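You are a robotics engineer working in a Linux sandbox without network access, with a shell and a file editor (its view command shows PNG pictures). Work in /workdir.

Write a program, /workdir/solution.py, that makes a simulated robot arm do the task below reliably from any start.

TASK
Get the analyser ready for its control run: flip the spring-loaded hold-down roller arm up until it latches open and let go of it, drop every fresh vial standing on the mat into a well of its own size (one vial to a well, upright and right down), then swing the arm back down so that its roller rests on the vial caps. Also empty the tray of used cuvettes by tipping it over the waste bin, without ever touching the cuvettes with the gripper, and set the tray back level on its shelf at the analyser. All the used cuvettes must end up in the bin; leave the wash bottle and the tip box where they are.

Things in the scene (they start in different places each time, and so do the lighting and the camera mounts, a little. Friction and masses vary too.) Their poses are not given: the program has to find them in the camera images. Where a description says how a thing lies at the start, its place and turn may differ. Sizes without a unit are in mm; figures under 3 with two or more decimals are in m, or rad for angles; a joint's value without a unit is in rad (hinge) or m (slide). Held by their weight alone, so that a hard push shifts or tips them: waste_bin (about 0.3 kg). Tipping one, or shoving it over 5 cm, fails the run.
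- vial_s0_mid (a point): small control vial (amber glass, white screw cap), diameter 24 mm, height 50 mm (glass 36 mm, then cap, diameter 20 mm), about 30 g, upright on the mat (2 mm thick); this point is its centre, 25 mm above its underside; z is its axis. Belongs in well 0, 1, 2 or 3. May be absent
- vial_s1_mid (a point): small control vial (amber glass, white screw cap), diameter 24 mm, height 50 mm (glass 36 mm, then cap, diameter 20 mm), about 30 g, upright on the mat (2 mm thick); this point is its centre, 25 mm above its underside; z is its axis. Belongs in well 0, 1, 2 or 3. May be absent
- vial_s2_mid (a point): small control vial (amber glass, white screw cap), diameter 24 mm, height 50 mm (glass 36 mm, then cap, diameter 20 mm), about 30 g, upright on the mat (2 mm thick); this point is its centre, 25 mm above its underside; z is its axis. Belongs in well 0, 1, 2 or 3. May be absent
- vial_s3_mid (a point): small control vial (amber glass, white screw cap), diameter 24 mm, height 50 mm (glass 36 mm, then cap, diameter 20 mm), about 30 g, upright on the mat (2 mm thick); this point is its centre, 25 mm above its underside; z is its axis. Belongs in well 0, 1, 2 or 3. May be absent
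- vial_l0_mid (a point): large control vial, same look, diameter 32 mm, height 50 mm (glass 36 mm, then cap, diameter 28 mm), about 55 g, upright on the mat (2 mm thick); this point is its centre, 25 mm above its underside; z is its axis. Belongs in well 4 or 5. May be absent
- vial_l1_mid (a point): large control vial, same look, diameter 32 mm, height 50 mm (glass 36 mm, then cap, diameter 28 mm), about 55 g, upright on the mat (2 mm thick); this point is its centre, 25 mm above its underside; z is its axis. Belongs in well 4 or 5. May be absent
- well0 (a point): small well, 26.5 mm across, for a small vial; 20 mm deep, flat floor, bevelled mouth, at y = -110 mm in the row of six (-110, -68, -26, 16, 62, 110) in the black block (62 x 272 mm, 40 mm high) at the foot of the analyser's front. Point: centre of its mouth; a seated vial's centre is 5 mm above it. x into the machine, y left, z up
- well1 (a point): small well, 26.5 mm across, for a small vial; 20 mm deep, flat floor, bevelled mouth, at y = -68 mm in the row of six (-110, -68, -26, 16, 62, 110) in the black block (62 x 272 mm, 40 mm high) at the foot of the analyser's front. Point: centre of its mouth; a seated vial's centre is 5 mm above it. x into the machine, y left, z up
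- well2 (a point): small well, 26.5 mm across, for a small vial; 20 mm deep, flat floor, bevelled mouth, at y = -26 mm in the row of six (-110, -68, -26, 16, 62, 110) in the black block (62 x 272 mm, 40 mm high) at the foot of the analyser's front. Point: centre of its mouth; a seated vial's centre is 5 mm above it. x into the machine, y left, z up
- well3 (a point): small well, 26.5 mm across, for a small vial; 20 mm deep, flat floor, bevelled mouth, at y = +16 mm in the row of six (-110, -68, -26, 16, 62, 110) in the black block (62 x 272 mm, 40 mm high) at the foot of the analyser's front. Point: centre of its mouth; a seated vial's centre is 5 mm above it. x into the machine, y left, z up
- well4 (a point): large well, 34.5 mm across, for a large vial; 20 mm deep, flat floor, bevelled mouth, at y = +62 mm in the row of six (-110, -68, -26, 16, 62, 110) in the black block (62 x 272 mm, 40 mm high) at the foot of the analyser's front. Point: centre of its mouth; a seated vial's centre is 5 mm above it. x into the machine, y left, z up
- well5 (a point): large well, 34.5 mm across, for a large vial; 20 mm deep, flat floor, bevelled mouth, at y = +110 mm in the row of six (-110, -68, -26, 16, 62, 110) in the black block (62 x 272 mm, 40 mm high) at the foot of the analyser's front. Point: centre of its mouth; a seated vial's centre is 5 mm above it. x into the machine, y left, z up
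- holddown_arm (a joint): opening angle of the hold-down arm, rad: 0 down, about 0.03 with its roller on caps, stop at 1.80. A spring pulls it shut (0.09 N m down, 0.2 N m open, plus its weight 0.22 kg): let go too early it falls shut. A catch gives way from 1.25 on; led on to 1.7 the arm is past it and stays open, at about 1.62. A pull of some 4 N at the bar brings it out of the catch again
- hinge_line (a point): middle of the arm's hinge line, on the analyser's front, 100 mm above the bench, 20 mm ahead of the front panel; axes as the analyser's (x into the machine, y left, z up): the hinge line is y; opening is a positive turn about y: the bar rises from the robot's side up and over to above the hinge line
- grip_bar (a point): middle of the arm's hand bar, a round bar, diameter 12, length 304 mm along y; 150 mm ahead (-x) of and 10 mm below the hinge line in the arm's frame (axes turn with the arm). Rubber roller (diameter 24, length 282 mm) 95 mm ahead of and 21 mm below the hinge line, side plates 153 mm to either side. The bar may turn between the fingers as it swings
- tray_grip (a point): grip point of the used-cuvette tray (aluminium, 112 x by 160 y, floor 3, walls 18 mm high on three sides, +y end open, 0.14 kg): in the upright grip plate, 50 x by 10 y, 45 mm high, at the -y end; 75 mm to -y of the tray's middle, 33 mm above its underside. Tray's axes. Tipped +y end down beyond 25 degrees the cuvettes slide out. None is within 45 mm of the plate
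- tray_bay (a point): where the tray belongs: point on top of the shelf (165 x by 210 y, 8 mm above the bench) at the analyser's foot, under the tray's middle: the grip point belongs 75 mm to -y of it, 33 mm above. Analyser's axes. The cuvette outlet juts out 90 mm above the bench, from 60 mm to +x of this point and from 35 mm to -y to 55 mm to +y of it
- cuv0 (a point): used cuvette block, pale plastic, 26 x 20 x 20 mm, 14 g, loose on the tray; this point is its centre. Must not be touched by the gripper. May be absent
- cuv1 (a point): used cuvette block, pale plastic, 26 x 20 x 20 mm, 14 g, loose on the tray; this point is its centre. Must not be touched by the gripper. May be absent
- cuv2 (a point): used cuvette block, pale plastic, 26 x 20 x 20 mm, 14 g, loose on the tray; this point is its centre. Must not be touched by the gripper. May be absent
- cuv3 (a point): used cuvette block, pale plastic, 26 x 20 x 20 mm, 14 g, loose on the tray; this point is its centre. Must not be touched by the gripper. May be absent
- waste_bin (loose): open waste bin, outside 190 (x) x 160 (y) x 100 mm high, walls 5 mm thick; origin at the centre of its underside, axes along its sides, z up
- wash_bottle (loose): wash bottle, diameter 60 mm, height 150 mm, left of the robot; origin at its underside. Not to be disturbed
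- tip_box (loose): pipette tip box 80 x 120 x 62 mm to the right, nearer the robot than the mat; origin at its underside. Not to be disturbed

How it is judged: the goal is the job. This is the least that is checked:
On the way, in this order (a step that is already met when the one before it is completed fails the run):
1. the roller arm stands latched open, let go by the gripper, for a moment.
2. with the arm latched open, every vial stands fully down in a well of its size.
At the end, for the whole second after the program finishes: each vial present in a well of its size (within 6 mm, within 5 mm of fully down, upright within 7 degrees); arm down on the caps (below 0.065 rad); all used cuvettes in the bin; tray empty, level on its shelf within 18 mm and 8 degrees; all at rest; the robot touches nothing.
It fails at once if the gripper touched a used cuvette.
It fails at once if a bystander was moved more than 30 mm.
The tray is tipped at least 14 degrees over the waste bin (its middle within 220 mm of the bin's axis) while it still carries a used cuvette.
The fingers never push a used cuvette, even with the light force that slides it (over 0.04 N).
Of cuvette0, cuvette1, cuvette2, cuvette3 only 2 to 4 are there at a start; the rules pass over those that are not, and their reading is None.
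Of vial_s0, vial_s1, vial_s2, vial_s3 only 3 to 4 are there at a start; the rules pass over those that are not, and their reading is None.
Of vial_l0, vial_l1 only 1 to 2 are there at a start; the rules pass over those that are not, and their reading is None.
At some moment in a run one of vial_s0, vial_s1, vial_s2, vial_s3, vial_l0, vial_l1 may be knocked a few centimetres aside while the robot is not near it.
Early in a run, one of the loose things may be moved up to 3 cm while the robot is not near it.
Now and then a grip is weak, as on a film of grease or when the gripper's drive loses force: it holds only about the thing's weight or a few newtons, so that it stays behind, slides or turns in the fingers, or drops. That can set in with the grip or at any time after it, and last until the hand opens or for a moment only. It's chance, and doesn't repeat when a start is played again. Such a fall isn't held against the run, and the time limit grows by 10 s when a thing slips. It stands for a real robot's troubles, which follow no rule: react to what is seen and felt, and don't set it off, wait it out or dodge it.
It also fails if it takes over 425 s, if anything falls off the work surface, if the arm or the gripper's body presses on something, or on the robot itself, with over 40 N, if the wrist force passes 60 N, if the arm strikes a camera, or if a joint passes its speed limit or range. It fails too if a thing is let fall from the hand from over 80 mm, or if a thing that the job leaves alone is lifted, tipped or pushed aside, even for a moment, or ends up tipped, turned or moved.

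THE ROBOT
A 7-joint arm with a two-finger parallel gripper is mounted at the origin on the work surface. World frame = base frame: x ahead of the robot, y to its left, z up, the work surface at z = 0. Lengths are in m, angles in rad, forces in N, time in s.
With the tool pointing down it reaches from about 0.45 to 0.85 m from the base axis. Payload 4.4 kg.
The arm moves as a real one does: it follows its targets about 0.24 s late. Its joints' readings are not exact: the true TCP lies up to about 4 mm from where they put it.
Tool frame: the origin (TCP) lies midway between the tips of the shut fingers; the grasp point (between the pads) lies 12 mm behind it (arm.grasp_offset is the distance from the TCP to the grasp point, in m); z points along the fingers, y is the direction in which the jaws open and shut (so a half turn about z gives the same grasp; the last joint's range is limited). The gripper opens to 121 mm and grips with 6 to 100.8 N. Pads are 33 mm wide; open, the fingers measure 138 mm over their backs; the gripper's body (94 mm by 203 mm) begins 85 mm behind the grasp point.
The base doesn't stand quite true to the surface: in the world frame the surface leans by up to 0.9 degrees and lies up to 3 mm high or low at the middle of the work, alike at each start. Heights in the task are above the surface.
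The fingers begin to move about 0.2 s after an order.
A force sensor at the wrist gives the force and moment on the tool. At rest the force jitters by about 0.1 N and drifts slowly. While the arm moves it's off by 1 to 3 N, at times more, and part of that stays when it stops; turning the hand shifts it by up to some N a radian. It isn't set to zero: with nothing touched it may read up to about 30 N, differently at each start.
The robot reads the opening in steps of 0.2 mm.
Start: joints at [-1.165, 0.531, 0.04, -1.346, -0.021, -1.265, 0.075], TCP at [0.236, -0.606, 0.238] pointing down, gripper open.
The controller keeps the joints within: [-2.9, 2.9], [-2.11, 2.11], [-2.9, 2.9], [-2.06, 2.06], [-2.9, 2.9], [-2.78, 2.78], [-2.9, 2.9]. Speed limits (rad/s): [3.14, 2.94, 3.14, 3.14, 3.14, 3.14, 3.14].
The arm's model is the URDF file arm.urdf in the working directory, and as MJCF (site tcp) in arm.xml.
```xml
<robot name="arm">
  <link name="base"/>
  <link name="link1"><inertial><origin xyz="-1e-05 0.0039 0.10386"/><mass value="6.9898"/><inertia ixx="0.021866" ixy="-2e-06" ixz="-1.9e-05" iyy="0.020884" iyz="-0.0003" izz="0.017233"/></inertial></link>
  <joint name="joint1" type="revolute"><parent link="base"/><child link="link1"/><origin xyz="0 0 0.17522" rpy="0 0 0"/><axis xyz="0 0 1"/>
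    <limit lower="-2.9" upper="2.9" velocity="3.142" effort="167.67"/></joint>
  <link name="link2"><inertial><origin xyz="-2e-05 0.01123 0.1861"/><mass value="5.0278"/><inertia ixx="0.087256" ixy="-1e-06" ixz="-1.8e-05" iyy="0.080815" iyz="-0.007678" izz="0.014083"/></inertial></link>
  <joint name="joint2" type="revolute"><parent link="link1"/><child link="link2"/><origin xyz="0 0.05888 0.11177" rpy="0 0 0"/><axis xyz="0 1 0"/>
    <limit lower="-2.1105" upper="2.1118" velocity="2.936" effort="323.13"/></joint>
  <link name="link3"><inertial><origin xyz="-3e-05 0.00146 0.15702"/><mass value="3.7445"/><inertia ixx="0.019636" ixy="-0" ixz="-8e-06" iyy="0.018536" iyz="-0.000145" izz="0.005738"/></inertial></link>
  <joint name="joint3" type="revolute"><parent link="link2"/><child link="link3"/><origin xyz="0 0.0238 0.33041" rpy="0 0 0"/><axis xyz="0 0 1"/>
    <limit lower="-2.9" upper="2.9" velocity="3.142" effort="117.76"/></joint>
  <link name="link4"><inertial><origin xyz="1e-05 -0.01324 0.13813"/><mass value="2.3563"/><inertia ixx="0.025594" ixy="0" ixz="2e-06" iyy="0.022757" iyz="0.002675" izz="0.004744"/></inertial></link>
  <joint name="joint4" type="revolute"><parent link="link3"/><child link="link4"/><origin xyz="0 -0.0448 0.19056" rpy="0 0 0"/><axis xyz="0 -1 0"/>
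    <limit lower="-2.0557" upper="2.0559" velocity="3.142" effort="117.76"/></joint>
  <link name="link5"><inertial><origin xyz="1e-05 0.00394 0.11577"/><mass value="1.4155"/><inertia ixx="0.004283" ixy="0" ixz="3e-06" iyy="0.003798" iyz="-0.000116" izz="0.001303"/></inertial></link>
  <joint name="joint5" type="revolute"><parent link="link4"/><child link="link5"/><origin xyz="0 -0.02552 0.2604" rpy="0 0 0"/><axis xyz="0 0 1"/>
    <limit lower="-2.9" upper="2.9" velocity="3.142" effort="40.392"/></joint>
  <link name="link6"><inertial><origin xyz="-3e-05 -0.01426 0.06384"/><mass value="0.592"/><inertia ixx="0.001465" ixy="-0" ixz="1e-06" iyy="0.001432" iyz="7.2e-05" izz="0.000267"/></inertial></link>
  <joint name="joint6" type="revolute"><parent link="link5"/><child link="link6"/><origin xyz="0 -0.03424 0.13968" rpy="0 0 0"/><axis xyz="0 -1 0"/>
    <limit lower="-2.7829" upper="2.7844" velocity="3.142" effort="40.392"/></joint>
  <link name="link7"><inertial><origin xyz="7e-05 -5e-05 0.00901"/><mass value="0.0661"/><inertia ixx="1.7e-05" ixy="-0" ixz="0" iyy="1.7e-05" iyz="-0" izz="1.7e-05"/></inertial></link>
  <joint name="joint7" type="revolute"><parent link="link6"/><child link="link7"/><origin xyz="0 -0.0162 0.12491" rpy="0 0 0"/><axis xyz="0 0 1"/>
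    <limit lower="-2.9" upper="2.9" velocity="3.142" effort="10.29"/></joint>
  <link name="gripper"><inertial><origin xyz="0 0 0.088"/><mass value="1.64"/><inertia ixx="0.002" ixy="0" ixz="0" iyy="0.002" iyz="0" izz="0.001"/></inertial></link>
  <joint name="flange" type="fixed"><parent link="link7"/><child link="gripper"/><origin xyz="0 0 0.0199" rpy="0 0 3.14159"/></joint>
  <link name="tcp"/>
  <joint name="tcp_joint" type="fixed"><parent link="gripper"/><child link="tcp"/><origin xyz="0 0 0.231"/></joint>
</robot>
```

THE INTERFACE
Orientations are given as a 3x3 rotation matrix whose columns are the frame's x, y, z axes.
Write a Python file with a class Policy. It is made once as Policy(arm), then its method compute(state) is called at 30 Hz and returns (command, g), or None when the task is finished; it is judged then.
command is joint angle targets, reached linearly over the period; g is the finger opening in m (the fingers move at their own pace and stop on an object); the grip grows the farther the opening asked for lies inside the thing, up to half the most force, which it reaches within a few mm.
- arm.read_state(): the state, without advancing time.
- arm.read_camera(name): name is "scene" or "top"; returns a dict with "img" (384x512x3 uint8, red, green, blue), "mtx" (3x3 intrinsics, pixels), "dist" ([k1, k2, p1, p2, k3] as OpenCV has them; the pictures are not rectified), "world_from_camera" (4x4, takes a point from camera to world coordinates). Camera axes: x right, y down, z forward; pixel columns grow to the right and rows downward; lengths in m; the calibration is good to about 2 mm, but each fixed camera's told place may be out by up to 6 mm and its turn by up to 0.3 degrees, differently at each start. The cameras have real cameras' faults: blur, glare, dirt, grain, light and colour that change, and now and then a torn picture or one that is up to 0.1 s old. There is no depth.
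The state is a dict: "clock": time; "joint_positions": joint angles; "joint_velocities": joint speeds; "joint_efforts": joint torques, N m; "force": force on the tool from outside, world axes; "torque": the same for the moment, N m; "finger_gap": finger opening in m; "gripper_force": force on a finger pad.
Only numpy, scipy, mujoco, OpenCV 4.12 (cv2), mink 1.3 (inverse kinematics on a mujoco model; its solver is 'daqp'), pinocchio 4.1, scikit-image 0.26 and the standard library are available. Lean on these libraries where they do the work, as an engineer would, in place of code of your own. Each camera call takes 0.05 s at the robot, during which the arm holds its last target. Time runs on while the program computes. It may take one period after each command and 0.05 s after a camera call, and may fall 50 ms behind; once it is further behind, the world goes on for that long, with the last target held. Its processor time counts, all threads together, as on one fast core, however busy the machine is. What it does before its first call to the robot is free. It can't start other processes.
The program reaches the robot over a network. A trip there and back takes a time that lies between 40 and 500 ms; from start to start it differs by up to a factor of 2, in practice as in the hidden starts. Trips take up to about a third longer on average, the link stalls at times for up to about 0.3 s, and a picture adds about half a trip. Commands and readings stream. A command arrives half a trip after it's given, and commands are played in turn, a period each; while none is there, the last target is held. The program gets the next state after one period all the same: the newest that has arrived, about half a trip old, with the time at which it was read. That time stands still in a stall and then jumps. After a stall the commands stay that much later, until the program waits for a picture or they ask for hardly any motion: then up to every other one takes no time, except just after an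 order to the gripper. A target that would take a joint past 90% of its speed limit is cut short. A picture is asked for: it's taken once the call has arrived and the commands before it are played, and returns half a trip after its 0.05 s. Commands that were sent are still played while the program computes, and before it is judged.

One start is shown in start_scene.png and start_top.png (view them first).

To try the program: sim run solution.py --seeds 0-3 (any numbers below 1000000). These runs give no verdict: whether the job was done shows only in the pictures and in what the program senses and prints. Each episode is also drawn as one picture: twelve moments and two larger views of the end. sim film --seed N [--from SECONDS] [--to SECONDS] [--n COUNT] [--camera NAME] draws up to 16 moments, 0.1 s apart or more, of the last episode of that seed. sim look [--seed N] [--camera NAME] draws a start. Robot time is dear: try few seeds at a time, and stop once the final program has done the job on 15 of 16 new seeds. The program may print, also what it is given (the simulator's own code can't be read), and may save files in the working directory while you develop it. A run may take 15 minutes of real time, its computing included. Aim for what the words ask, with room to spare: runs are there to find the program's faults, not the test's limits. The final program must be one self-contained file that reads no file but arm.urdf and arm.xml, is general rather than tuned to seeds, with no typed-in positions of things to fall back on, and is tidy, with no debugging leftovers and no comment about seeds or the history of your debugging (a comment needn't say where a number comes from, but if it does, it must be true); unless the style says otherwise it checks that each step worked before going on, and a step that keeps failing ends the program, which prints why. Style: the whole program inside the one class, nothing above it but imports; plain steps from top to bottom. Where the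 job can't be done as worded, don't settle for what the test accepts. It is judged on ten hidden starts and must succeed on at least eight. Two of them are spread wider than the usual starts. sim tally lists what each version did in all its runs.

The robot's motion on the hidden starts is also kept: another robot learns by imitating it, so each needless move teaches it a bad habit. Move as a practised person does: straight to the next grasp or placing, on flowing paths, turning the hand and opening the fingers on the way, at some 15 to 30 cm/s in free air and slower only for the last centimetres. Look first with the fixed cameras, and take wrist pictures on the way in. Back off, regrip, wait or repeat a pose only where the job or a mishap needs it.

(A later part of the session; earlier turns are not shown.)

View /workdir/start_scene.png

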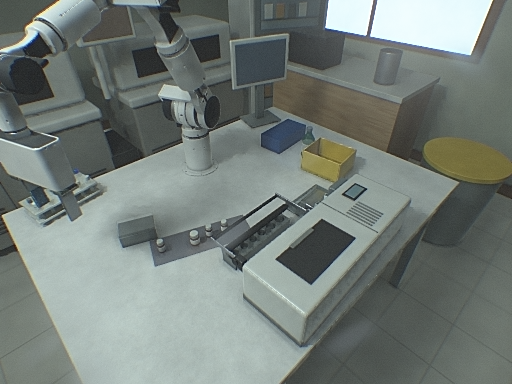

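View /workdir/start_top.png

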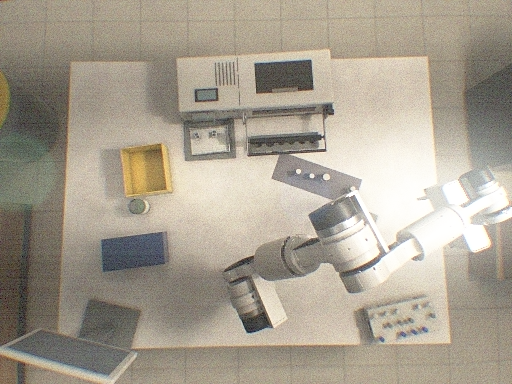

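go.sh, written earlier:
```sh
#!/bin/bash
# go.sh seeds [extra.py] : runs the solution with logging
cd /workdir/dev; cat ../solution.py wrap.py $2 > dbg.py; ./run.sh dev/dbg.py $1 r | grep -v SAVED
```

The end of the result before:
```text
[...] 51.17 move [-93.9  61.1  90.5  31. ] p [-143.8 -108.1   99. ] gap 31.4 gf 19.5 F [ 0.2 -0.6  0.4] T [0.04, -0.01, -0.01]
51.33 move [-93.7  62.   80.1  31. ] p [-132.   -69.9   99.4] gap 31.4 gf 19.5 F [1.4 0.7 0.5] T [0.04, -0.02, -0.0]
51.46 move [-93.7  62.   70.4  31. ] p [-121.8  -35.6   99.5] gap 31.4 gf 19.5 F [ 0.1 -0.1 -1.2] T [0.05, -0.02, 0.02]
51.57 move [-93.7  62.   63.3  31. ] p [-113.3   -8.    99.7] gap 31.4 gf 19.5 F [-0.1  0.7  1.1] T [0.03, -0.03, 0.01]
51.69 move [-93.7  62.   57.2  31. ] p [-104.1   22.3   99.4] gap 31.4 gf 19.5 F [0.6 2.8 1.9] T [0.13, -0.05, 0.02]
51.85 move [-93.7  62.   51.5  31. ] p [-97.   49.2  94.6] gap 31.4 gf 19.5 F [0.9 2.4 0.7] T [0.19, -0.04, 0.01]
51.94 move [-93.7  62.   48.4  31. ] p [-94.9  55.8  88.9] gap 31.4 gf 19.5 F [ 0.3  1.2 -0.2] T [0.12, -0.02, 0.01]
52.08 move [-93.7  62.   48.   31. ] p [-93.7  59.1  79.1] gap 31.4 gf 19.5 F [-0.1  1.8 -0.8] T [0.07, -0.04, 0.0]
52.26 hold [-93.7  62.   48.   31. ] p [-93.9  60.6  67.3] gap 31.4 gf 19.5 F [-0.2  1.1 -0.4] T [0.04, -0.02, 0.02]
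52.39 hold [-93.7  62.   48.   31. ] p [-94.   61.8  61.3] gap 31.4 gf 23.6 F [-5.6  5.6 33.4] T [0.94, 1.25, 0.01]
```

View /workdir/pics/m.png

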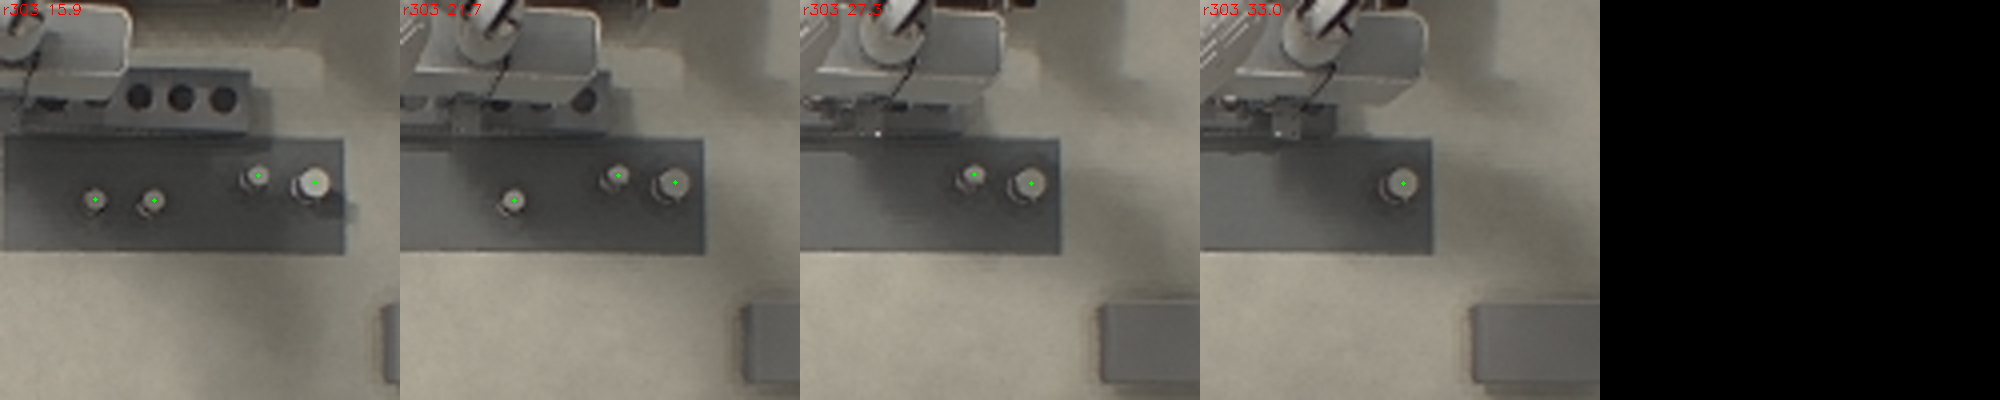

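```bash
cd /workdir/dev && cp ../solution.py v19.py && cat > t.py <<'E'
from ed import Ed
with Ed() as e:
    a=e.s.index('        if not (yield from self.grip(vial["size"])):'); b=e.s.index('        del self.free_wells[well]\n        if self.vials:')
    e.s=e.s[:a]+'''        if not (yield from self.grip(vial["size"], vial["size"] - self.LIGHT_SQUEEZE)):
            print("The fingers did not get hold of the vial.")
            self.phantoms.append(vial)
            yield from self.release(grasp[6])
            return False

        # The nearest well that leaves enough of them to the right for the other vials of this size.
        wells = [y for y, size in self.free_wells.items() if size == vial["size"]]
        others = sum(other["size"] == vial["size"] for other in self.vials)
        well = min(wells[:max(len(wells) - others, 1)], key=lambda y: abs(y - vial["place"][1]))
        lifted = self.raised(self.hand, 0.072)
        if not (yield from self.seat_vial(vial, well, lifted, unloaded)):
            self.vial_count = max(self.vial_count, self.loaded() + len(self.vials) + 1)
            if self.hand_is_empty():
                print("The vial slipped from the fingers.")
                return False
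            # It may have slid up between the fingers, so they go lower to stand it on the mat again.
            print("The vial stuck on the rim of the well.")
            self.offset_cov = self.offset_cov + np.eye(3) * 0.002 ** 2
            yield from self.move((self.raised(self.hand, 0.05), self.BRISK), (lifted, self.FAST),
                                 (self.raised(lifted, -0.06), self.BRISK), (self.raised(lifted, -0.084), self.SLOW))
            yield from self.release(grasp[6])
            return False
        yield from self.release(vial["size"] + 0.006)
'''+e.s[b:]
    e.rep('''    def vial_grasp(''','''    def seat_vial(self, vial, well, lifted, unloaded):
        """Carries the vial in the hand into a well, giving way to the push of its bevel; true once it is in."""
        tcp, axes = self.hand_frame(self.state["joint_positions"])
        place = vial["place"] - [np.polyval(self.CAP_SEEN_AT, vial["place"][1]), 0]
        in_hand = (place - tcp[:2]) @ axes[:2, 0]
        mouth = self.pose([self.ROW_X - in_hand, well, self.BLOCK_TOP + self.GRIP_HEIGHT], self.hand[6])
        met_rim = False

        def watch():
            nonlocal met_rim
            height = self.hand_frame(self.state["joint_positions"])[0][2] - mouth[2]
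            met_rim |= self.hand[2] < mouth[2] and -0.005 < height < 0.02 and self.state["force"][2] - unloaded[2] > 6
            return self.hand_is_empty()

        # Carried far sideways, a vial can miss by some millimetres, so it is first dipped only into the mouth.
        right_in = 0.016
        depth = 0.005 if abs(well - place[1]) > 0.15 else right_in
        yield from self.move((lifted, self.BRISK), (self.raised(mouth, 0.034), self.FAST),
                             (self.raised(mouth, 0.005), self.NEAR), (self.raised(mouth, -depth), self.SLOW),
                             until=watch)
        for _ in range(self.TRIES + 1):
            yield from self.hold(1.5, until=lambda: watch() or self.has_arrived())
            if self.hand_is_empty():
                return False
            push = (self.state["force"] - unloaded) @ self.axes
            on_rim, sideways = met_rim and push[2] > 6, np.linalg.norm(push[:2])
            if on_rim or sideways > 3.5:
                mouth[:2] = self.hand_frame(self.state["joint_positions"])[0][:2] + 0.0018 * push[:2] / sideways
            if on_rim:
                yield from self.move((self.raised(mouth, -depth), self.SLOW))
                yield from self.hold(0.5)
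            elif depth < right_in:
                depth, met_rim = right_in, False
                yield from self.move((self.raised(mouth, -depth), self.SLOW))
            else:
                if abs(mouth[1] - well) > 0.001:
                    self.correct_hand([0, 1, 0], well - mouth[1], 0.001)
                return True
        return False

    def vial_grasp(''')
    e.rep('''vial["size"] - self.SQUEEZE)
            yield self.order''','''vial["size"] - self.LIGHT_SQUEEZE)
            yield self.order''')
    e.rep('''    SQUEEZE = 0.001                                 # grips with about 15 N
''','''    SQUEEZE, LIGHT_SQUEEZE = 0.001, 0.0006          # these grip with about 18 N and 11 N
''')
E
python t.py; cat > miss.py <<'E'
Wrap=Policy
class Policy(Wrap):
    k=0
    def job(s):
        s.look_at_the_bench(); yield from s.open_arm(); yield from s.load_vials(); yield from s.close_arm()
    def seat_vial(s,vial,well,*a):
        err=[0,.0045,-.0045,.006,0,-.006,0,0,0][s.k]; s.k+=1
        v=dict(vial,place=vial['place']+[err,0]); s.peak=0
        r=yield from super().seat_vial(v,well,*a)
        s.say('SEAT err %.1f dy %.0f'%(err*1e3,(well-vial['place'][1])*1e3),r,'hand',s.hand[:3]*1e3)
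        return r
E
./go.sh 303,42 miss.py | grep -v -e list -e drawn
```

```text
seed 303: ran (54.34 s, 0.3 s of it while the program computed)
  peaks (forces smoothed over 0.04 s; joint_speed as a share of its limit): {'wrist_N': 22.0, 'joint_speed': 0.62}
  printed:
    5.5   corr [0.01 0.   0.  ] [0.4  4.06 4.06] acc 0.4
    5.5   corr [-0.01 -0.67 -0.33] [0.79 2.14 2.08] sight
    7.5 release peak 23 F [  2.3  -0.5 -14.6] gap 11.7 f 29.3
    9.1 up True
    12.4   corr [-0.01 -0.69 -0.32] [1.05 0.58 1.84] acc 0.6
    15.1 SEAT err 0.0 dy 41 True hand [-94.8 110.   48. ]
    15.1 release peak 2 F [-0.1  0.2 -1.2] gap 31.6 f 9.9
    22.0   corr [ 0.   -1.15 -0.22] [1.26 0.67 1.96] acc 1.0
    22.0 SEAT err 4.5 dy -2 True hand [-91.33  16.56  48.11]
    22.0 release peak 22 F [ 0.  -0.1 -0.2] gap 23.7 f 12.0
    28.7 SEAT err -4.5 dy 14 True hand [-92.74 -25.51  48.  ]
    28.7 release peak 22 F [-2.2  0.4 -0.4] gap 23.7 f 12.1
    36.2 SEAT err 6.0 dy 33 True hand [ -90.17 -109.24   48.  ]
    36.2 release peak 22 F [ 2.1 -0.6  0.4] gap 23.7 f 12.2
    45.1   corr [ 0.01 -1.82 -0.14] [1.44 0.7  2.08] acc 1.0
    45.1 SEAT err 0.0 dy 261 True hand [-96.46  62.7   48.07]
    45.1 release peak 20 F [ 0.1  0.8 -1.6] gap 31.7 f 12.8
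    49.0   corr [-0.48 -1.82 -0.18] [0.39 0.99 2.2 ] acc 0.4
    51.2 release peak 15 F [-0.7 -0.8 -2.5] gap 11.2 f 13.2
    52.9 up False
    52.9 rise -1.0
seed 42: ran (54.71 s, 0.28 s of it while the program computed)
  peaks (forces smoothed over 0.04 s; joint_speed as a share of its limit): {'wrist_N': 21.95, 'joint_speed': 0.47}
  printed:
    5.3   corr [-0.36  0.    0.  ] [0.4  4.06 4.06] acc 0.4
    5.3   corr [-0.33  0.05 -0.65] [0.8  2.82 2.79] sight
    7.3 release peak 17 F [-1.3 -0.6 -9. ] gap 11.5 f 27.0
    8.9 up True
    12.3   corr [-0.33  0.12 -0.7 ] [1.06 0.59 1.9 ] acc 0.6
    15.1 SEAT err 0.0 dy -24 True hand [-94.7  16.   48. ]
    15.1 release peak 3 F [ 0.2  0.5 -0.6] gap 23.6 f 9.2
    22.2 SEAT err 4.5 dy 41 True hand [-91.95 -25.57  48.  ]
    22.2 release peak 22 F [5.1 0.3 0.1] gap 23.7 f 12.2
    30.4 SEAT err -4.5 dy 53 True hand [-92.93 -67.15  48.  ]
    30.4 release peak 20 F [-1.2 -1.4 -1.9] gap 23.7 f 12.0
    37.4 SEAT err 6.0 dy 69 True hand [ -93.96 -109.54   48.  ]
    37.4 release peak 22 F [6.5 2.7 5.6] gap 23.7 f 12.1
    45.3 SEAT err 0.0 dy 298 True hand [-93.45  62.    48.  ]
    45.3 release peak 6 F [-0.2  0.1 -1.3] gap 31.6 f 10.3
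    49.4   corr [-0.88  0.12 -0.72] [0.38 0.92 2.02] acc 0.4
    51.6 release peak 16 F [-0.1 -1.4 -2.1] gap 11.2 f 11.0
    53.2 up False
    53.2 rise -0.8
2 run
```

```bash
cd /workdir/dev && python pl.py r42 34.6 38.2 3; python pl.py r303 19.8 22.4 3; cat > t.py <<'E'
from off import *
P=policy(); ims=[]
for n in ['r42','r303']:
    p,V,L=replay(P,n); v=[v for v in V if v['name']=='scene'][-1]; u=p.project(v,np.array([-.095,0,.06])).astype(int)
    ims.append(cv2.resize(v['img'][u[1]-50:u[1]+50,u[0]-60:u[0]+60],None,fx=6,fy=6,interpolation=cv2.INTER_CUBIC)*1.3)
save('m',np.hstack(ims).clip(0,255).astype(np.uint8))
E
python t.py
```

View /workdir/pics/m.png

```text
34.61 move [-183.3 -155.6   98.    23.4] p [-228.  -178.5   37.6] gap 23.6 gf 9.4 F [0. 0. 0.] T [0.0, 0.0, 0.0]
34.71 move [-159.6 -142.7   98.    23.4] p [-227.3 -179.3   51. ] gap 23.6 gf 9.4 F [-0.2 -0.2  0.3] T [-0.02, 0.0, 0.01]
34.80 move [-135.9 -129.8   98.    23.4] p [-226.4 -179.5   64.9] gap 23.6 gf 9.4 F [ 0.8 -1.4  2. ] T [-0.05, 0.03, 0.01]
34.90 move [-114.6 -118.1   97.2   23.4] p [-223.4 -178.4   79. ] gap 23.6 gf 9.4 F [-0.2 -1.   1.6] T [-0.08, 0.1, 0.01]
35.01 move [-102.4 -111.5   93.3   23.4] p [-213.6 -173.4   89.8] gap 23.6 gf 9.4 F [-1.1  0.   2.2] T [-0.08, 0.09, -0.01]
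35.12 move [ -99.7 -110.    86.2   23.4] p [-197.4 -164.6   95.2] gap 23.6 gf 9.4 F [ 1.2 -0.5  1.4] T [-0.07, 0.07, -0.01]
35.20 move [ -99.6 -110.    78.3   23.4] p [-181.7 -156.    97.1] gap 23.6 gf 9.4 F [-0.  -1.3  2.6] T [-0.04, 0.04, 0.0]
35.31 move [ -99.6 -110.    71.    23.4] p [-158.9 -143.6   98.1] gap 23.6 gf 9.4 F [1.8 0.4 1.5] T [-0.01, 0.01, 0.0]
35.41 move [ -99.6 -110.    65.3   23.4] p [-137.2 -131.8   98.1] gap 23.6 gf 9.4 F [0.8 0.3 1.9] T [0.01, -0.06, 0.01]
35.51 move [ -99.6 -110.    60.7   23.4] p [-119.1 -121.5   96.1] gap 23.6 gf 9.4 F [ 1.8 -0.1  1.6] T [0.03, -0.15, -0.02]
35.60 move [ -99.6 -110.    56.2   23.4] p [-109.1 -115.3   92. ] gap 23.6 gf 9.4 F [0.8 0.1 0.8] T [0.02, -0.17, -0.0]
35.71 move [ -99.6 -110.    51.9   23.4] p [-104.3 -111.5   85.1] gap 23.6 gf 9.4 F [0.6 0.1 0.5] T [0.01, -0.08, -0.0]
35.78 move [ -99.6 -110.    49.    23.4] p [-102.4 -110.9   80.1] gap 23.6 gf 9.4 F [-0.2 -0.6  0.8] T [-0.0, -0.02, 0.0]
35.88 move [ -99.6 -110.    48.1   23.4] p [-100.6 -111.    74.4] gap 23.6 gf 9.4 F [ 1.  -0.8  0.9] T [-0.05, -0.04, 0.01]
36.02 hold [ -99.6 -110.    48.    23.4] p [-100.  -110.6   66.2] gap 23.6 gf 9.4 F [ 0.5 -0.9  0.7] T [-0.01, -0.01, -0.01]
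36.09 hold [ -99.6 -110.    48.    23.4] p [ -99.2 -110.6   63. ] gap 23.6 gf 9.9 F [ 2.5  2.4 17.7] T [0.69, -0.45, -0.01]
36.20 hold [ -99.6 -110.    48.    23.4] p [ -97.1 -110.6   59.7] gap 23.7 gf 11.0 F [ 2.5  3.3 20.5] T [0.95, -0.54, 0.01]
36.27 hold [ -99.6 -110.    48.    23.4] p [ -96.3 -110.6   57.5] gap 23.7 gf 11.8 F [ 3.2  3.7 21.6] T [0.97, -0.74, 0.01]
36.42 hold [ -99.6 -110.    48.    23.4] p [ -95.5 -110.6   53.6] gap 23.7 gf 12.4 F [ 4.4  3.6 21.4] T [0.9, -0.98, 0.02]
36.51 move [ -99.6 -110.    48.    23.4] p [ -95.3 -110.6   52.4] gap 23.7 gf 12.4 F [ 4.7  3.9 21. ] T [0.9, -1.01, 0.04]
36.61 move [ -98.4 -109.9   48.    23.4] p [ -95.3 -110.6   51.8] gap 23.7 gf 12.4 F [ 4.5  4.  21.4] T [0.87, -1.08, 0.03]
36.70 move [ -95.9 -109.7   48.    23.4] p [ -95.2 -110.6   51.6] gap 23.7 gf 12.5 F [ 4.7  3.8 21.5] T [0.92, -1.06, 0.04]
36.82 move [ -94.2 -109.6   48.    23.4] p [ -95.2 -110.6   51.6] gap 23.7 gf 12.4 F [ 4.5  4.  21. ] T [0.95, -1.02, 0.04]
36.92 move [ -94.  -109.5   48.    23.4] p [ -95.2 -110.6   51.5] gap 23.7 gf 12.4 F [ 4.7  4.1 21.8] T [0.96, -1.04, 0.04]
36.98 hold [ -94.  -109.5   48.    23.4] p [ -95.2 -110.6   51.4] gap 23.7 gf 12.5 F [ 4.8  4.1 21.4] T [0.97, -1.1, 0.04]
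37.11 hold [ -94.  -109.5   48.    23.4] p [ -95.  -110.6   51. ] gap 23.7 gf 12.4 F [ 3.1  2.3 18.4] T [0.62, -0.64, 0.02]
37.21 hold [ -94.  -109.5   48.    23.4] p [ -94.3 -110.5   50.4] gap 23.7 gf 12.1 F [ 2.4  1.8 16.1] T [0.44, -0.42, 0.03]
37.28 hold [ -94.  -109.5   48.    23.4] p [ -93.7 -110.3   50. ] gap 23.7 gf 12.1 F [ 2.   2.1 15.3] T [0.5, -0.34, 0.01]
37.41 hold [ -94.  -109.5   48.    23.4] p [ -92.4 -110.1   49.4] gap 23.7 gf 12.1 F [5.4 1.6 8.1] T [0.45, -1.27, 0.03]
37.48 hold [ -94.  -109.5   48.    23.4] p [ -91.9 -110.1   49.2] gap 23.7 gf 12.1 F [5.4 2.2 7.6] T [0.51, -1.25, 0.03]
37.61 hold [ -94.  -109.5   48.    30. ] p [ -91.6 -110.1   49.1] gap 23.7 gf 12.1 F [5.  1.8 7.7] T [0.46, -1.15, 0.01]
37.71 hold [ -94.  -109.5   48.    30. ] p [ -91.6 -110.1   49.1] gap 23.7 gf 12.1 F [4.9 1.5 7.5] T [0.42, -1.12, 0.01]
37.78 hold [ -94.  -109.5   48.    30. ] p [ -91.5 -110.1   49.1] gap 23.7 gf 12.1 F [4.9 1.6 7.6] T [0.42, -1.1, 0.03]
19.83 move [-98.9  16.   61.1  23.4] p [-134.9   17.2   97.7] gap 23.6 gf 9.1 F [0. 0. 0.] T [0.0, 0.0, 0.0]
19.93 move [-98.9  16.   56.6  23.4] p [-118.5   16.6   95.8] gap 23.6 gf 9.1 F [ 0.4 -1.2  0.7] T [-0.0, -0.06, 0.0]
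20.02 move [-98.9  16.   52.3  23.4] p [-107.9   16.4   91.1] gap 23.6 gf 9.1 F [-0.8 -0.2  1.2] T [0.01, -0.03, 0.01]
20.12 move [-98.9  16.   49.2  23.4] p [-103.8   16.7   84.6] gap 23.6 gf 9.1 F [-1.5 -0.4  0.5] T [0.01, 0.05, -0.0]
20.23 move [-98.9  16.   48.1  23.4] p [-101.7   16.6   77.7] gap 23.6 gf 9.1 F [-1.   0.3 -0.6] T [0.0, 0.06, -0.0]
20.30 hold [-98.9  16.   48.   23.4] p [-100.4   16.5   72.9] gap 23.6 gf 9.1 F [-1.4  0.2  0.1] T [0.01, 0.07, 0.0]
20.41 hold [-98.9  16.   48.   23.4] p [-98.9  16.3  66.9] gap 23.6 gf 9.1 F [-1.3 -0.3  0.8] T [-0.0, 0.06, -0.01]
20.48 hold [-98.9  16.   48.   23.4] p [-98.2  16.3  63.8] gap 23.6 gf 9.3 F [ 1.8  2.2 17.1] T [0.54, -0.66, -0.0]
20.62 hold [-98.9  16.   48.   23.4] p [-95.5  16.3  58.7] gap 23.7 gf 11.3 F [ 2.   3.7 18.3] T [0.7, -0.82, 0.01]
20.72 hold [-98.9  16.   48.   23.4] p [-94.5  16.3  55.2] gap 23.7 gf 12.2 F [ 3.3  2.5 17.8] T [0.6, -1.11, 0.03]
20.83 hold [-98.9  16.   48.   23.4] p [-93.9  16.3  52.4] gap 23.7 gf 11.9 F [ 4.9  2.6 18.1] T [0.76, -1.58, 0.04]
20.91 hold [-98.9  16.   48.   23.4] p [-93.2  16.3  51.7] gap 23.7 gf 12.0 F [ 7.5  3.8 19.4] T [0.87, -2.06, 0.02]
21.01 move [-98.6  16.   48.   23.4] p [-92.8  16.4  51.1] gap 23.7 gf 12.0 F [ 7.3  3.2 13.8] T [0.82, -2.16, -0.01]
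21.12 move [-96.7  16.3  48.   23.4] p [-92.4  16.3  50.7] gap 23.7 gf 12.0 F [ 8.7  3.  11.3] T [0.78, -2.52, -0.0]
21.23 move [-93.6  16.7  48.   23.4] p [-93.9  16.2  49.8] gap 23.7 gf 11.9 F [4.8 1.6 1.8] T [0.38, -1.62, 0.02]
21.32 move [-91.7  17.   48.   23.4] p [-94.6  16.1  49.4] gap 23.7 gf 11.9 F [5.1 1.6 2.2] T [0.46, -1.59, 0.01]
21.37 move [-91.3  17.   48.   23.4] p [-94.6  16.1  49.3] gap 23.7 gf 11.9 F [5.2 1.9 2.4] T [0.46, -1.63, 0.01]
21.48 hold [-91.3  17.   48.   23.4] p [-94.7  16.1  49.2] gap 23.7 gf 11.9 F [5.6 2.1 2.7] T [0.53, -1.77, 0.01]
21.62 hold [-91.3  17.   48.   23.4] p [-94.4  16.3  48.8] gap 23.7 gf 12.0 F [1.8 0.3 1.5] T [0.04, -0.76, -0.0]
21.71 hold [-91.3  17.   48.   23.4] p [-94.2  16.5  48.4] gap 23.7 gf 12.0 F [0.1 0.1 1.2] T [-0.01, -0.34, 0.0]
21.82 hold [-91.3  17.   48.   23.4] p [-93.7  16.6  47.8] gap 23.7 gf 12.0 F [-1.7  0.2  0.3] T [-0.01, 0.07, 0.01]
21.93 hold [-91.3  17.   48.   23.4] p [-92.9  16.6  47.7] gap 23.7 gf 12.0 F [-1.3 -0.2  0.2] T [-0.01, 0.09, -0.0]
22.03 hold [-91.3  16.6  48.1  23.4] p [-92.6  16.2  47.9] gap 23.7 gf 12.0 F [-2.8  0.   0.6] T [-0.03, 0.42, 0.01]
22.12 hold [-91.3  16.6  48.1  30. ] p [-92.5  16.3  48. ] gap 23.7 gf 12.0 F [-3.4 -0.2  0.4] T [-0.04, 0.59, -0.0]
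22.23 hold [-91.3  16.6  48.1  30. ] p [-92.4  16.3  48. ] gap 23.7 gf 12.0 F [-4.4 -0.2  0.5] T [-0.06, 0.78, -0.01]
22.32 hold [-91.3  16.6  48.1  30. ] p [-92.3  16.3  48. ] gap 23.7 gf 12.0 F [-4.9 -0.1  0.3] T [-0.06, 0.93, -0.01]
```

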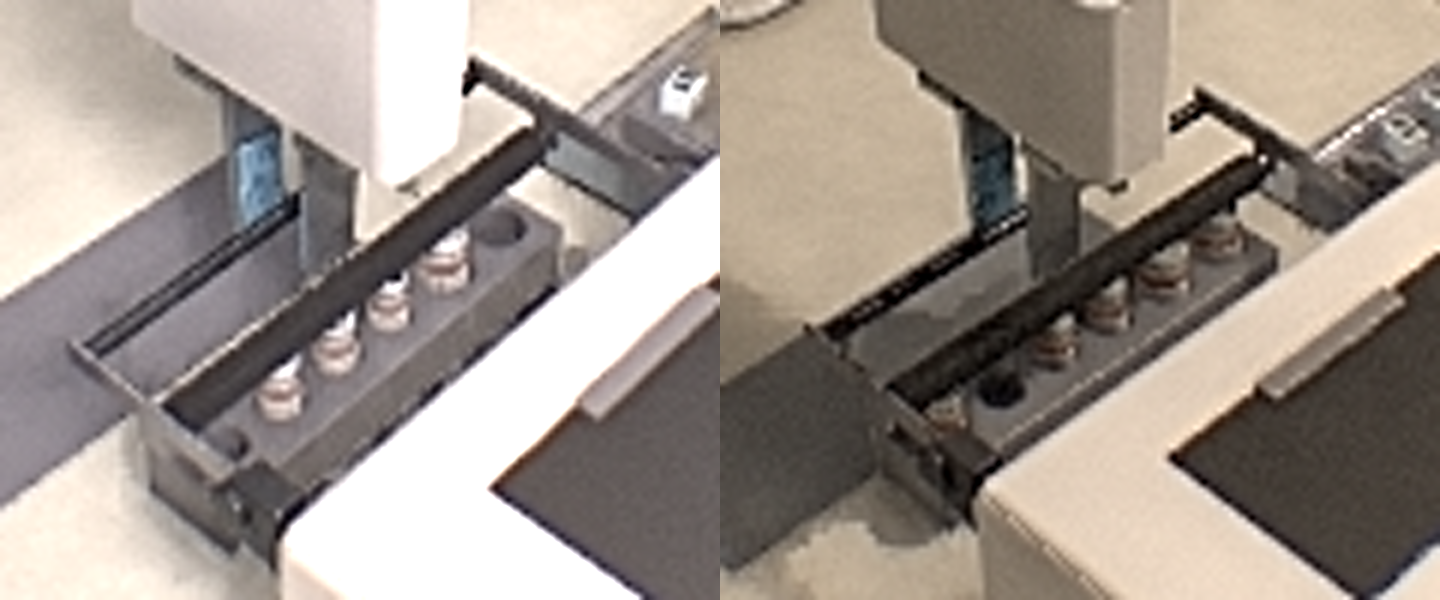

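```bash
cd /workdir/dev && cat > t.py <<'E'
from ed import Ed
with Ed() as e:
    a=e.s.index('        if not (yield from self.seat_vial('); b=e.s.index('        del self.free_wells[well]\n        if self.vials:')
    e.s=e.s[:a]+'''        self.vial_count = max(self.vial_count, self.loaded() + len(self.vials) + 1)
        outcome = yield from self.seat_vial(vial, well, lifted, unloaded)
        if outcome == "slipped":
            print("The vial slipped from the fingers.")
            return False
        if outcome == "stuck":
            # It may have slid up between the fingers, so they go lower to stand it on the mat again.
            print("The vial stuck on the rim of the well.")
            self.offset_cov = self.offset_cov + np.eye(3) * 0.002 ** 2
            yield from self.move((self.raised(self.hand, 0.05), self.BRISK), (lifted, self.FAST),
                                 (self.raised(lifted, -0.06), self.BRISK), (self.raised(lifted, -0.084), self.SLOW))
            yield from self.release(grasp[6])
            return False
        yield from self.release(vial["size"] + 0.006)
        if outcome == "doubtful":
            print("The vial caught on the rim of the well; looking whether it is in.")
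            return False
'''+e.s[b:]
    e.rep("giving way to the push of its bevel; true once it is in.","giving way to the push of its bevel; returns how it went.")
    e.rep("        met_rim = False\n\n        def watch","        met_rim, outcome = False, \"in\"\n\n        def watch")
    e.rep('''            if self.hand_is_empty():
                return False
            push =''','''            if self.hand_is_empty():
                return "slipped"
            push =''')
    e.rep("met_rim and push[2] > 6, np","met_rim and push[2] > 4, np")
    e.rep('''            if on_rim:
                yield from self.move((self.raised(mouth, -depth), self.SLOW))
                yield from self.hold(0.5)
''','''            if on_rim:
                outcome = "doubtful" if depth == right_in else outcome
                yield from self.move((self.raised(mouth, -depth), self.SLOW))
                yield from self.hold(0.7)
''')
    e.rep('''                return True
        return False

    def vial_grasp''','''                return outcome
        return "stuck"

    def vial_grasp''')
    e.rep('''        self.vial_count = max(self.vial_count, self.loaded() + len(self.vials) + 1)
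        outcome =''','''        outcome =''')
    e.rep('''        if outcome == "slipped":''','''        if outcome != "in":
            self.vial_count = max(self.vial_count, self.loaded() + len(self.vials) + 1)
        if outcome == "slipped":''')
E
python t.py; cat > miss.py <<'E'
Wrap=Policy
class Policy(Wrap):
    k=0
    def job(s):
        s.look_at_the_bench(); yield from s.open_arm(); yield from s.load_vials(); print(s.free_wells); yield from s.take_stock()
    def seat_vial(s,vial,well,*a):
        err,far=([(0,0),(.0055,1),(-.0055,1),(.0045,0),(-.0035,1),(.003,0)]+[(0,0)]*9)[s.k]; s.k+=1
        y=well-.16 if far else vial['place'][1]
        v=dict(vial,place=np.array([vial['place'][0]+err+(y-vial['place'][1])*s.CAP_SEEN_AT[0],y])); s.peak=0
        r=yield from super().seat_vial(v,well,*a)
        s.say('SEAT err %.1f far %d well %.0f'%(err*1e3,far,well*1e3),r,'hand',s.hand[:3]*1e3)
        return r
E
./go.sh 42,44 miss.py | grep -v -e drawn -e corr;  cat > t.py <<'E'
from off import *
P=policy(); ims=[]
for n in ['r42','r44']:
    p,V,L=replay(P,n); v=[v for v in V if v['name']=='top'][-1]
    ims.append(p.plan_view(v,v['img'],np.arange(0,-.3,-.0006),np.arange(.2,-.2,-.0006),.07))
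save('m',np.hstack(ims).clip(0,255).astype(np.uint8))
E
python t.py
```

View /workdir/pics/m.png

```text
seed 42: ran (118.52 s, 1.63 s of it while the program computed)
  peaks (forces smoothed over 0.04 s; joint_speed as a share of its limit): {'wrist_N': 23.51, 'joint_speed': 0.48}
  printed:
    0.8 list sw 0.35 L(-242,-236)0.96 s(-235,-121)0.97 s(-235,-67)0.97 s(-227,-179)0.98 s(-218,40)0.97
    7.3 release peak 18 F [-1.9 -0.4 -9.2] gap 11.5 f 27.2
    8.9 up True
    8.9 list sw 0.35 L(-242,-236)0.96 s(-235,-121)0.97 s(-235,-67)0.97 s(-227,-179)0.98 s(-218,40)0.97
    15.1 SEAT err 0.0 far 0 well 16 in hand [-94.68  16.    48.  ]
    15.1 release peak 3 F [ 0.2  0.5 -0.5] gap 23.6 f 9.2
    16.0 list sw 0.35 L(-242,-236)0.96 s(-235,-121)0.97 s(-235,-67)0.97 s(-227,-179)0.96
    26.5 SEAT err 5.5 far 1 well -26 stuck hand [-90.2 -24.5  59. ]
    The vial stuck on the rim of the well.
    28.7 release peak 18 F [-1.   0.6 -0.7] gap 23.7 f 10.6
    33.0 list sw 0.35 L(-242,-236)0.96 s(-241,-67)0.98 s(-235,-121)0.97 s(-227,-179)0.98
    44.5 SEAT err -5.5 far 1 well -26 stuck hand [-90.92 -27.29  59.  ]
    The vial stuck on the rim of the well.
    46.6 release peak 22 F [-0.5 -0.  -0.2] gap 23.7 f 10.6
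    51.0 list sw 0.35 L(-242,-236)0.96 s(-240,-63)0.95 s(-235,-121)0.97 s(-165,-222)0.64
    51.0 fallen None
    58.5 SEAT err 4.5 far 0 well -26 doubtful hand [-92.32 -24.84  48.  ]
    58.5 release peak 21 F [ 5.4 -0.6  1.1] gap 23.7 f 12.2
    The vial caught on the rim of the well; looking whether it is in.
    62.3 list sw 0.35 L(-242,-236)0.96 s(-235,-121)0.97 s(-165,-222)0.64
    62.3 fallen None
    73.5 SEAT err -3.5 far 1 well -68 stuck hand [-92.58 -68.1   59.  ]
    The vial stuck on the rim of the well.
    75.6 release peak 23 F [ 0.8  0.1 -0.8] gap 23.7 f 12.2
    80.0 list sw 0.35 L(-242,-236)0.96 s(-234,-122)0.99 s(-165,-222)0.65
    80.0 fallen None
    87.7 SEAT err 3.0 far 0 well -68 doubtful hand [-90.52 -67.33  48.  ]
    87.7 release peak 20 F [-0.6 -0.2 -0.5] gap 23.7 f 11.9
    The vial caught on the rim of the well; looking whether it is in.
    91.6 list sw 0.35 L(-242,-236)0.96 s(-165,-222)0.64
    91.6 fallen None
    99.5 SEAT err 0.0 far 0 well -110 doubtful hand [ -87.21 -109.57   48.  ]
    99.5 release peak 21 F [6.  2.4 3.9] gap 23.7 f 12.5
    The vial caught on the rim of the well; looking whether it is in.
    103.7 list sw 0.35 L(-242,-236)0.96
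    103.7 fallen None
    111.8 SEAT err 0.0 far 0 well 62 in hand [-93.35  62.    48.  ]
    111.8 release peak 7 F [ 1.7 -0.6 -0.8] gap 31.6 f 10.2
    115.3 list sw 0.35 
    {0.11: 0.032}
    117.0 list sw 0.35 
seed 44: ran (89.84 s, 0.54 s of it while the program computed)
  peaks (forces smoothed over 0.04 s; joint_speed as a share of its limit): {'wrist_N': 24.89, 'joint_speed': 0.44}
  printed:
    0.8 list sw 0.37 s(-229,-127)0.96 s(-216,-74)0.96 s(-201,-14)0.96 s(-192,37)0.94 L(-193,149)0.95 L(-190,91)0.93
    7.3 release peak 14 F [ -4.6  -1.8 -10.6] gap 11.5 f 26.5
    8.9 up True
    8.9 list sw 0.37 s(-229,-127)0.96 s(-216,-74)0.97 s(-201,-14)0.96 s(-192,37)0.92 L(-190,91)0.93 L(-193,149)0.95?
    15.0 SEAT err 0.0 far 0 well 110 in hand [-94.86 110.    48.  ]
    15.0 release peak 3 F [ 0.   0.1 -1.1] gap 31.6 f 9.9
    15.8 list sw 0.37 s(-229,-127)0.96 s(-216,-73)0.92 s(-201,-14)0.95 s(-192,37)0.93 L(-193,149)0.91
    23.9 SEAT err 5.5 far 1 well 62 in hand [-90.64  62.01  48.  ]
    23.9 release peak 18 F [ 6.6 -1.1  2.1] gap 31.7 f 11.5
    24.8 list sw 0.37 s(-229,-127)0.96 s(-216,-74)0.94 s(-201,-14)0.95 s(-192,37)0.92
    34.5 SEAT err -5.5 far 1 well 16 stuck hand [-89.69  17.67  59.  ]
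    The vial stuck on the rim of the well.
    36.5 release peak 23 F [ 0.9  1.6 -0.3] gap 23.7 f 10.6
    40.2 list sw 0.37 s(-229,-126)0.95 s(-216,-74)0.95 s(-201,-14)0.95 s(-191,38)0.93
    47.0 SEAT err 4.5 far 0 well 16 doubtful hand [-92.32  16.7   48.01]
    47.0 release peak 22 F [-0.5 -0.  -0.5] gap 23.7 f 12.0
    The vial caught on the rim of the well; looking whether it is in.
    50.6 list sw 0.37 s(-229,-126)0.95 s(-216,-74)0.96 s(-201,-14)0.95
    61.3 SEAT err -3.5 far 1 well -26 stuck hand [-93.45 -26.56  59.  ]
    The vial stuck on the rim of the well.
    63.2 release peak 21 F [-0.1  1.4 -1.1] gap 23.7 f 10.8
    67.1 list sw 0.37 s(-229,-126)0.96 s(-216,-74)0.96 s(-199,-14)0.93
    72.9 SEAT err 3.0 far 0 well -26 in hand [-97.5 -26.   48. ]
    72.9 release peak 16 F [5.6 0.8 1. ] gap 23.7 f 11.4
    73.7 list sw 0.37 s(-229,-127)0.98 s(-216,-74)0.97
    78.5 SEAT err 0.0 far 0 well -68 in hand [-94. -68.  48.]
    78.5 release peak 7 F [ 1.1 -0.1 -0.5] gap 23.6 f 9.6
    79.4 list sw 0.37 s(-229,-127)0.96
    84.4 SEAT err 0.0 far 0 well -110 in hand [ -93.83 -110.     48.  ]
    84.4 release peak 8 F [1.5 1.6 0.3] gap 23.6 f 9.7
    {}
    88.4 list sw 0.37 
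2 run
```

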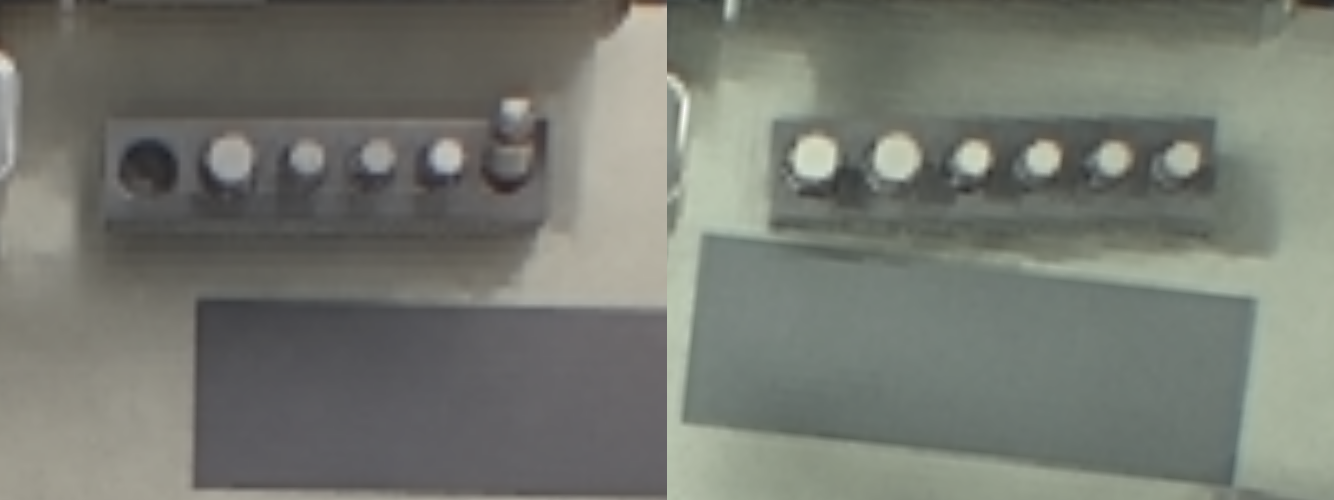

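```bash
cd /workdir/dev && cat > dip.py <<'E'
Wrap=Policy
class Policy(Wrap):
    LIGHT_SQUEEZE=.0012
    def job(s):
        s.look_at_the_bench(); yield from s.open_arm(); yield from s.load_a_vial([(s.raised(s.hand,.04),.16),(s.pose(s.on_arm(s.BAR,s.LATCHED)+[-.06,0,.03],s.hand[6],yaw=-1.3),.27)])
    def seat_vial(s,vial,well,lifted,unloaded):
        tcp,axes=s.hand_frame(s.state['joint_positions'])
        m=s.pose([s.ROW_X-(vial['place'][0]-tcp[0]),well,.064],s.hand[6])
        yield from s.move((lifted,.16),(s.raised(m,.034),.27))
        for e in (0,2,-2,3,-3,4,-4,5,-5,6.5,-6.5,0):
            a=m+np.eye(8)[0]*e/1e3
            yield from s.move((s.raised(a,.005),.08)); yield from s.hold(.6)
            f0,t0=s.state['force'],s.state['torque']
            yield from s.move((s.raised(a,-.004),.045)); yield from s.hold(1.5,until=s.has_arrived)
            f1=s.state['force']; yield from s.hold(.5)
            print('e',e,'early',((f1-unloaded)@s.axes).round(1),'F',((s.state['force']-f0)@s.axes).round(1),'T',((s.state['torque']-t0)@s.axes).round(2),'d',((s.hand_frame(s.state['joint_positions'])[0]-s.hand[:3])*1e3).round(1),'gf %.0f'%s.state['gripper_force'])
            yield from s.move((s.raised(a,.005),.08))
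        return 'slipped'
E
./go.sh 42,303,33 dip.py | grep -v -e drawn -e list -e release
```

```text
seed 42: ran (51.08 s, 0.28 s of it while the program computed)
  peaks (forces smoothed over 0.04 s; joint_speed as a share of its limit): {'wrist_N': 34.72, 'joint_speed': 0.48}
  printed:
    5.3   corr [-0.35  0.    0.  ] [0.4  4.06 4.06] acc 0.4
    5.3   corr [-0.32  0.06 -0.67] [0.8  2.81 2.78] sight
    8.9 up True
    12.3   corr [-0.32  0.12 -0.71] [1.06 0.59 1.89] acc 0.6
    e 0 early [-0.9 -1.4  0.2] F [ 0.2 -0.5  0.2] T [ 0.01 -0.08 -0.02] d [0.1 0.  0.1] gf 22
    e 2 early [-1.2 -0.8  0.1] F [-0.1 -0.2  0.1] T [ 0.01 -0.01 -0.02] d [0.1 0.3 0.1] gf 22
    e -2 early [ 1.2  2.  20. ] F [ 1.9  2.6 20.7] T [ 0.61 -0.3  -0.02] d [ 2.4 -0.8  2.5] gf 22
    e 3 early [-1.  -0.9 -0.2] F [-0.3 -0.2 -0.2] T [0.01 0.01 0.  ] d [0.1 0.3 0.1] gf 22
    e -3 early [ 0.3  1.4 18.7] F [ 1.1  2.6 21.7] T [ 0.63 -0.1   0.01] d [ 2.  -0.6  2.4] gf 22
    e 4 early [-1.3 -0.8  0. ] F [-0.2 -0.1  0.3] T [-0.    0.07  0.  ] d [0.1 0.2 0.1] gf 22
    e -4 early [-0.3  1.4 20. ] F [ 0.4  2.3 23.2] T [ 0.57  0.06 -0.01] d [ 1.9 -0.3  2.3] gf 22
    e 5 early [-5.8  1.4 19.5] F [-6.7  4.8 28.6] T [1.33 1.63 0.03] d [-0.  -0.1  2.8] gf 22
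    e -5 early [-0.7  1.4 19.9] F [-0.4  1.8 23.8] T [ 0.58  0.13 -0.01] d [ 1.7 -0.4  2.4] gf 23
    e 6.5 early [-3.9 -0.2 11.7] F [-7.9  3.2 33.8] T [0.93 1.95 0.02] d [0.3 0.  3.2] gf 23
    e -6.5 early [-1.8  0.2 13.8] F [-0.9  4.  26. ] T [ 1.03  0.35 -0.02] d [ 1.4 -0.2  2.6] gf 23
    e 0 early [ 0.8  0.7 12.4] F [ 1.1  1.4 14.6] T [ 0.45 -0.16 -0.01] d [ 1.8 -0.   1.6] gf 23
    The vial slipped from the fingers.
seed 303: ran (50.94 s, 0.28 s of it while the program computed)
  peaks (forces smoothed over 0.04 s; joint_speed as a share of its limit): {'wrist_N': 34.4, 'joint_speed': 0.48}
  printed:
    5.4   corr [-0.  0.  0.] [0.4  4.06 4.06] acc 0.4
    5.4   corr [-0.02 -0.46 -0.42] [0.79 2.14 2.1 ] sight
    9.0 up True
    12.3   corr [-0.01 -0.48 -0.41] [1.05 0.58 1.87] acc 0.6
    e 0 early [ 0.   0.1 -0.1] F [-0.2  0.2 -0.3] T [-0.01  0.01 -0.02] d [0.  0.1 0. ] gf 23
    e 2 early [-0.5  0.3 -0. ] F [-1.   1.2  0.7] T [0.35 0.32 0.  ] d [-0.1 -0.  -0. ] gf 23
    e -2 early [ 3.4  2.4 15.7] F [ 3.7  2.7 17.2] T [ 0.66 -0.77  0.01] d [2.6 0.6 1.8] gf 23
    e 3 early [-0.   0.  -0.3] F [-0.2  0.2  0.2] T [0.03 0.05 0.01] d [-0.   0.1  0. ] gf 23
    e -3 early [ 1.3  1.4 19. ] F [ 1.6  1.7 19.6] T [ 0.26 -0.26 -0.03] d [2.  0.6 1.8] gf 24
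    e 4 early [-0.4 -0.1 -0.4] F [-1.   1.   0.3] T [0.21 0.29 0.01] d [-0.1  0.2  0. ] gf 24
    e -4 early [ 0.8  2.2 19.4] F [ 0.6  2.5 23.2] T [ 0.65  0.02 -0.02] d [1.6 0.4 1.9] gf 24
    e 5 early [-8.9  2.  31.2] F [-10.2   2.4  33.7] T [0.59 2.41 0.06] d [-0.9  0.6  2.2] gf 25
    e -5 early [ 1.1  0.2 18.5] F [-0.2  0.7 23.1] T [ 0.22  0.18 -0.04] d [1.4 0.5 1.7] gf 25
    e 6.5 early [-4.1 -0.3 21.1] F [-6.9  0.9 29.1] T [0.33 1.61 0.01] d [ 0.2 -0.1  2.2] gf 25
    e -6.5 early [ 0.7  0.4 20. ] F [-1.   1.  24.4] T [ 0.28  0.41 -0.04] d [1.1 0.5 1.8] gf 25
    e 0 early [ 1.   0.9 10. ] F [ 0.7  0.5 13.9] T [-0.03  0.03 -0.  ] d [1.3 0.2 1.1] gf 25
    The vial slipped from the fingers.
seed 33: ran (49.68 s, 0.32 s of it while the program computed)
  peaks (forces smoothed over 0.04 s; joint_speed as a share of its limit): {'wrist_N': 36.56, 'joint_speed': 0.4}
  printed:
    4.9   corr [-2.31  0.    0.  ] [0.4  4.06 4.06] acc 0.4
    4.9   corr [-2.37  0.83  1.93] [0.8  2.37 2.76] sight
    8.4 up True
    11.9   corr [-2.33 -0.63  3.14] [1.06 0.94 2.12] acc 1.0
    e 0 early [ 0.8 -0.1 -0.5] F [ 0.  -0.2  0.3] T [0. 0. 0.] d [ 0.1 -0.   0.1] gf 23
    e 2 early [ 0.5 -0.4 -0.7] F [-0.3 -0.1  0.2] T [ 0.08  0.06 -0.02] d [0.1 0.1 0.1] gf 20
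    e -2 early [ 3.5 -0.   0.5] F [2.3 0.7 0.9] T [ 0.24 -0.6   0.01] d [0.2 0.2 0.2] gf 20
    e 3 early [-2.4 -0.6  0.6] F [-2.9  0.9  1.4] T [0.23 0.75 0.  ] d [-0.1  0.2  0.1] gf 20
    e -3 early [5.3 0.1 0.8] F [2.9 0.8 1.2] T [ 0.22 -0.82 -0.01] d [0.5 0.2 0.3] gf 20
    e 4 early [-4.3  0.6  1.5] F [-1.6  0.3  0.9] T [0.11 0.41 0.  ] d [-0.1  0.1  0.1] gf 20
    e -4 early [ 6.3 -0.   1.8] F [ 1.8 -0.8  1.2] T [-0.16 -0.48  0.01] d [0.8 0.4 0.3] gf 20
    e 5 early [-4.2  0.   1.6] F [-1.1  0.2  1.7] T [0.15 0.25 0.01] d [-0.1  0.1  0. ] gf 20
    e -5 early [ 4.4  5.5 31.6] F [ 3.7  6.  24.5] T [ 1.53 -0.79 -0.01] d [5.1 0.  4.3] gf 24
    e 6.5 early [-1.   0.5  0.1] F [-3.2  1.9  1.7] T [0.5  0.83 0.01] d [-0.3  0.2  0. ] gf 23
    e -6.5 early [ 0.6  4.2 31.3] F [ 1.   5.1 34.5] T [ 1.2  -0.15 -0.03] d [ 3.2 -0.7  3.9] gf 25
    e 0 early [ 2.3  2.2 21.5] F [ 5.4  4.2 17.8] T [ 1.21 -1.23 -0.04] d [3.4 0.4 1.9] gf 24
    The vial slipped from the fingers.
3 run
```

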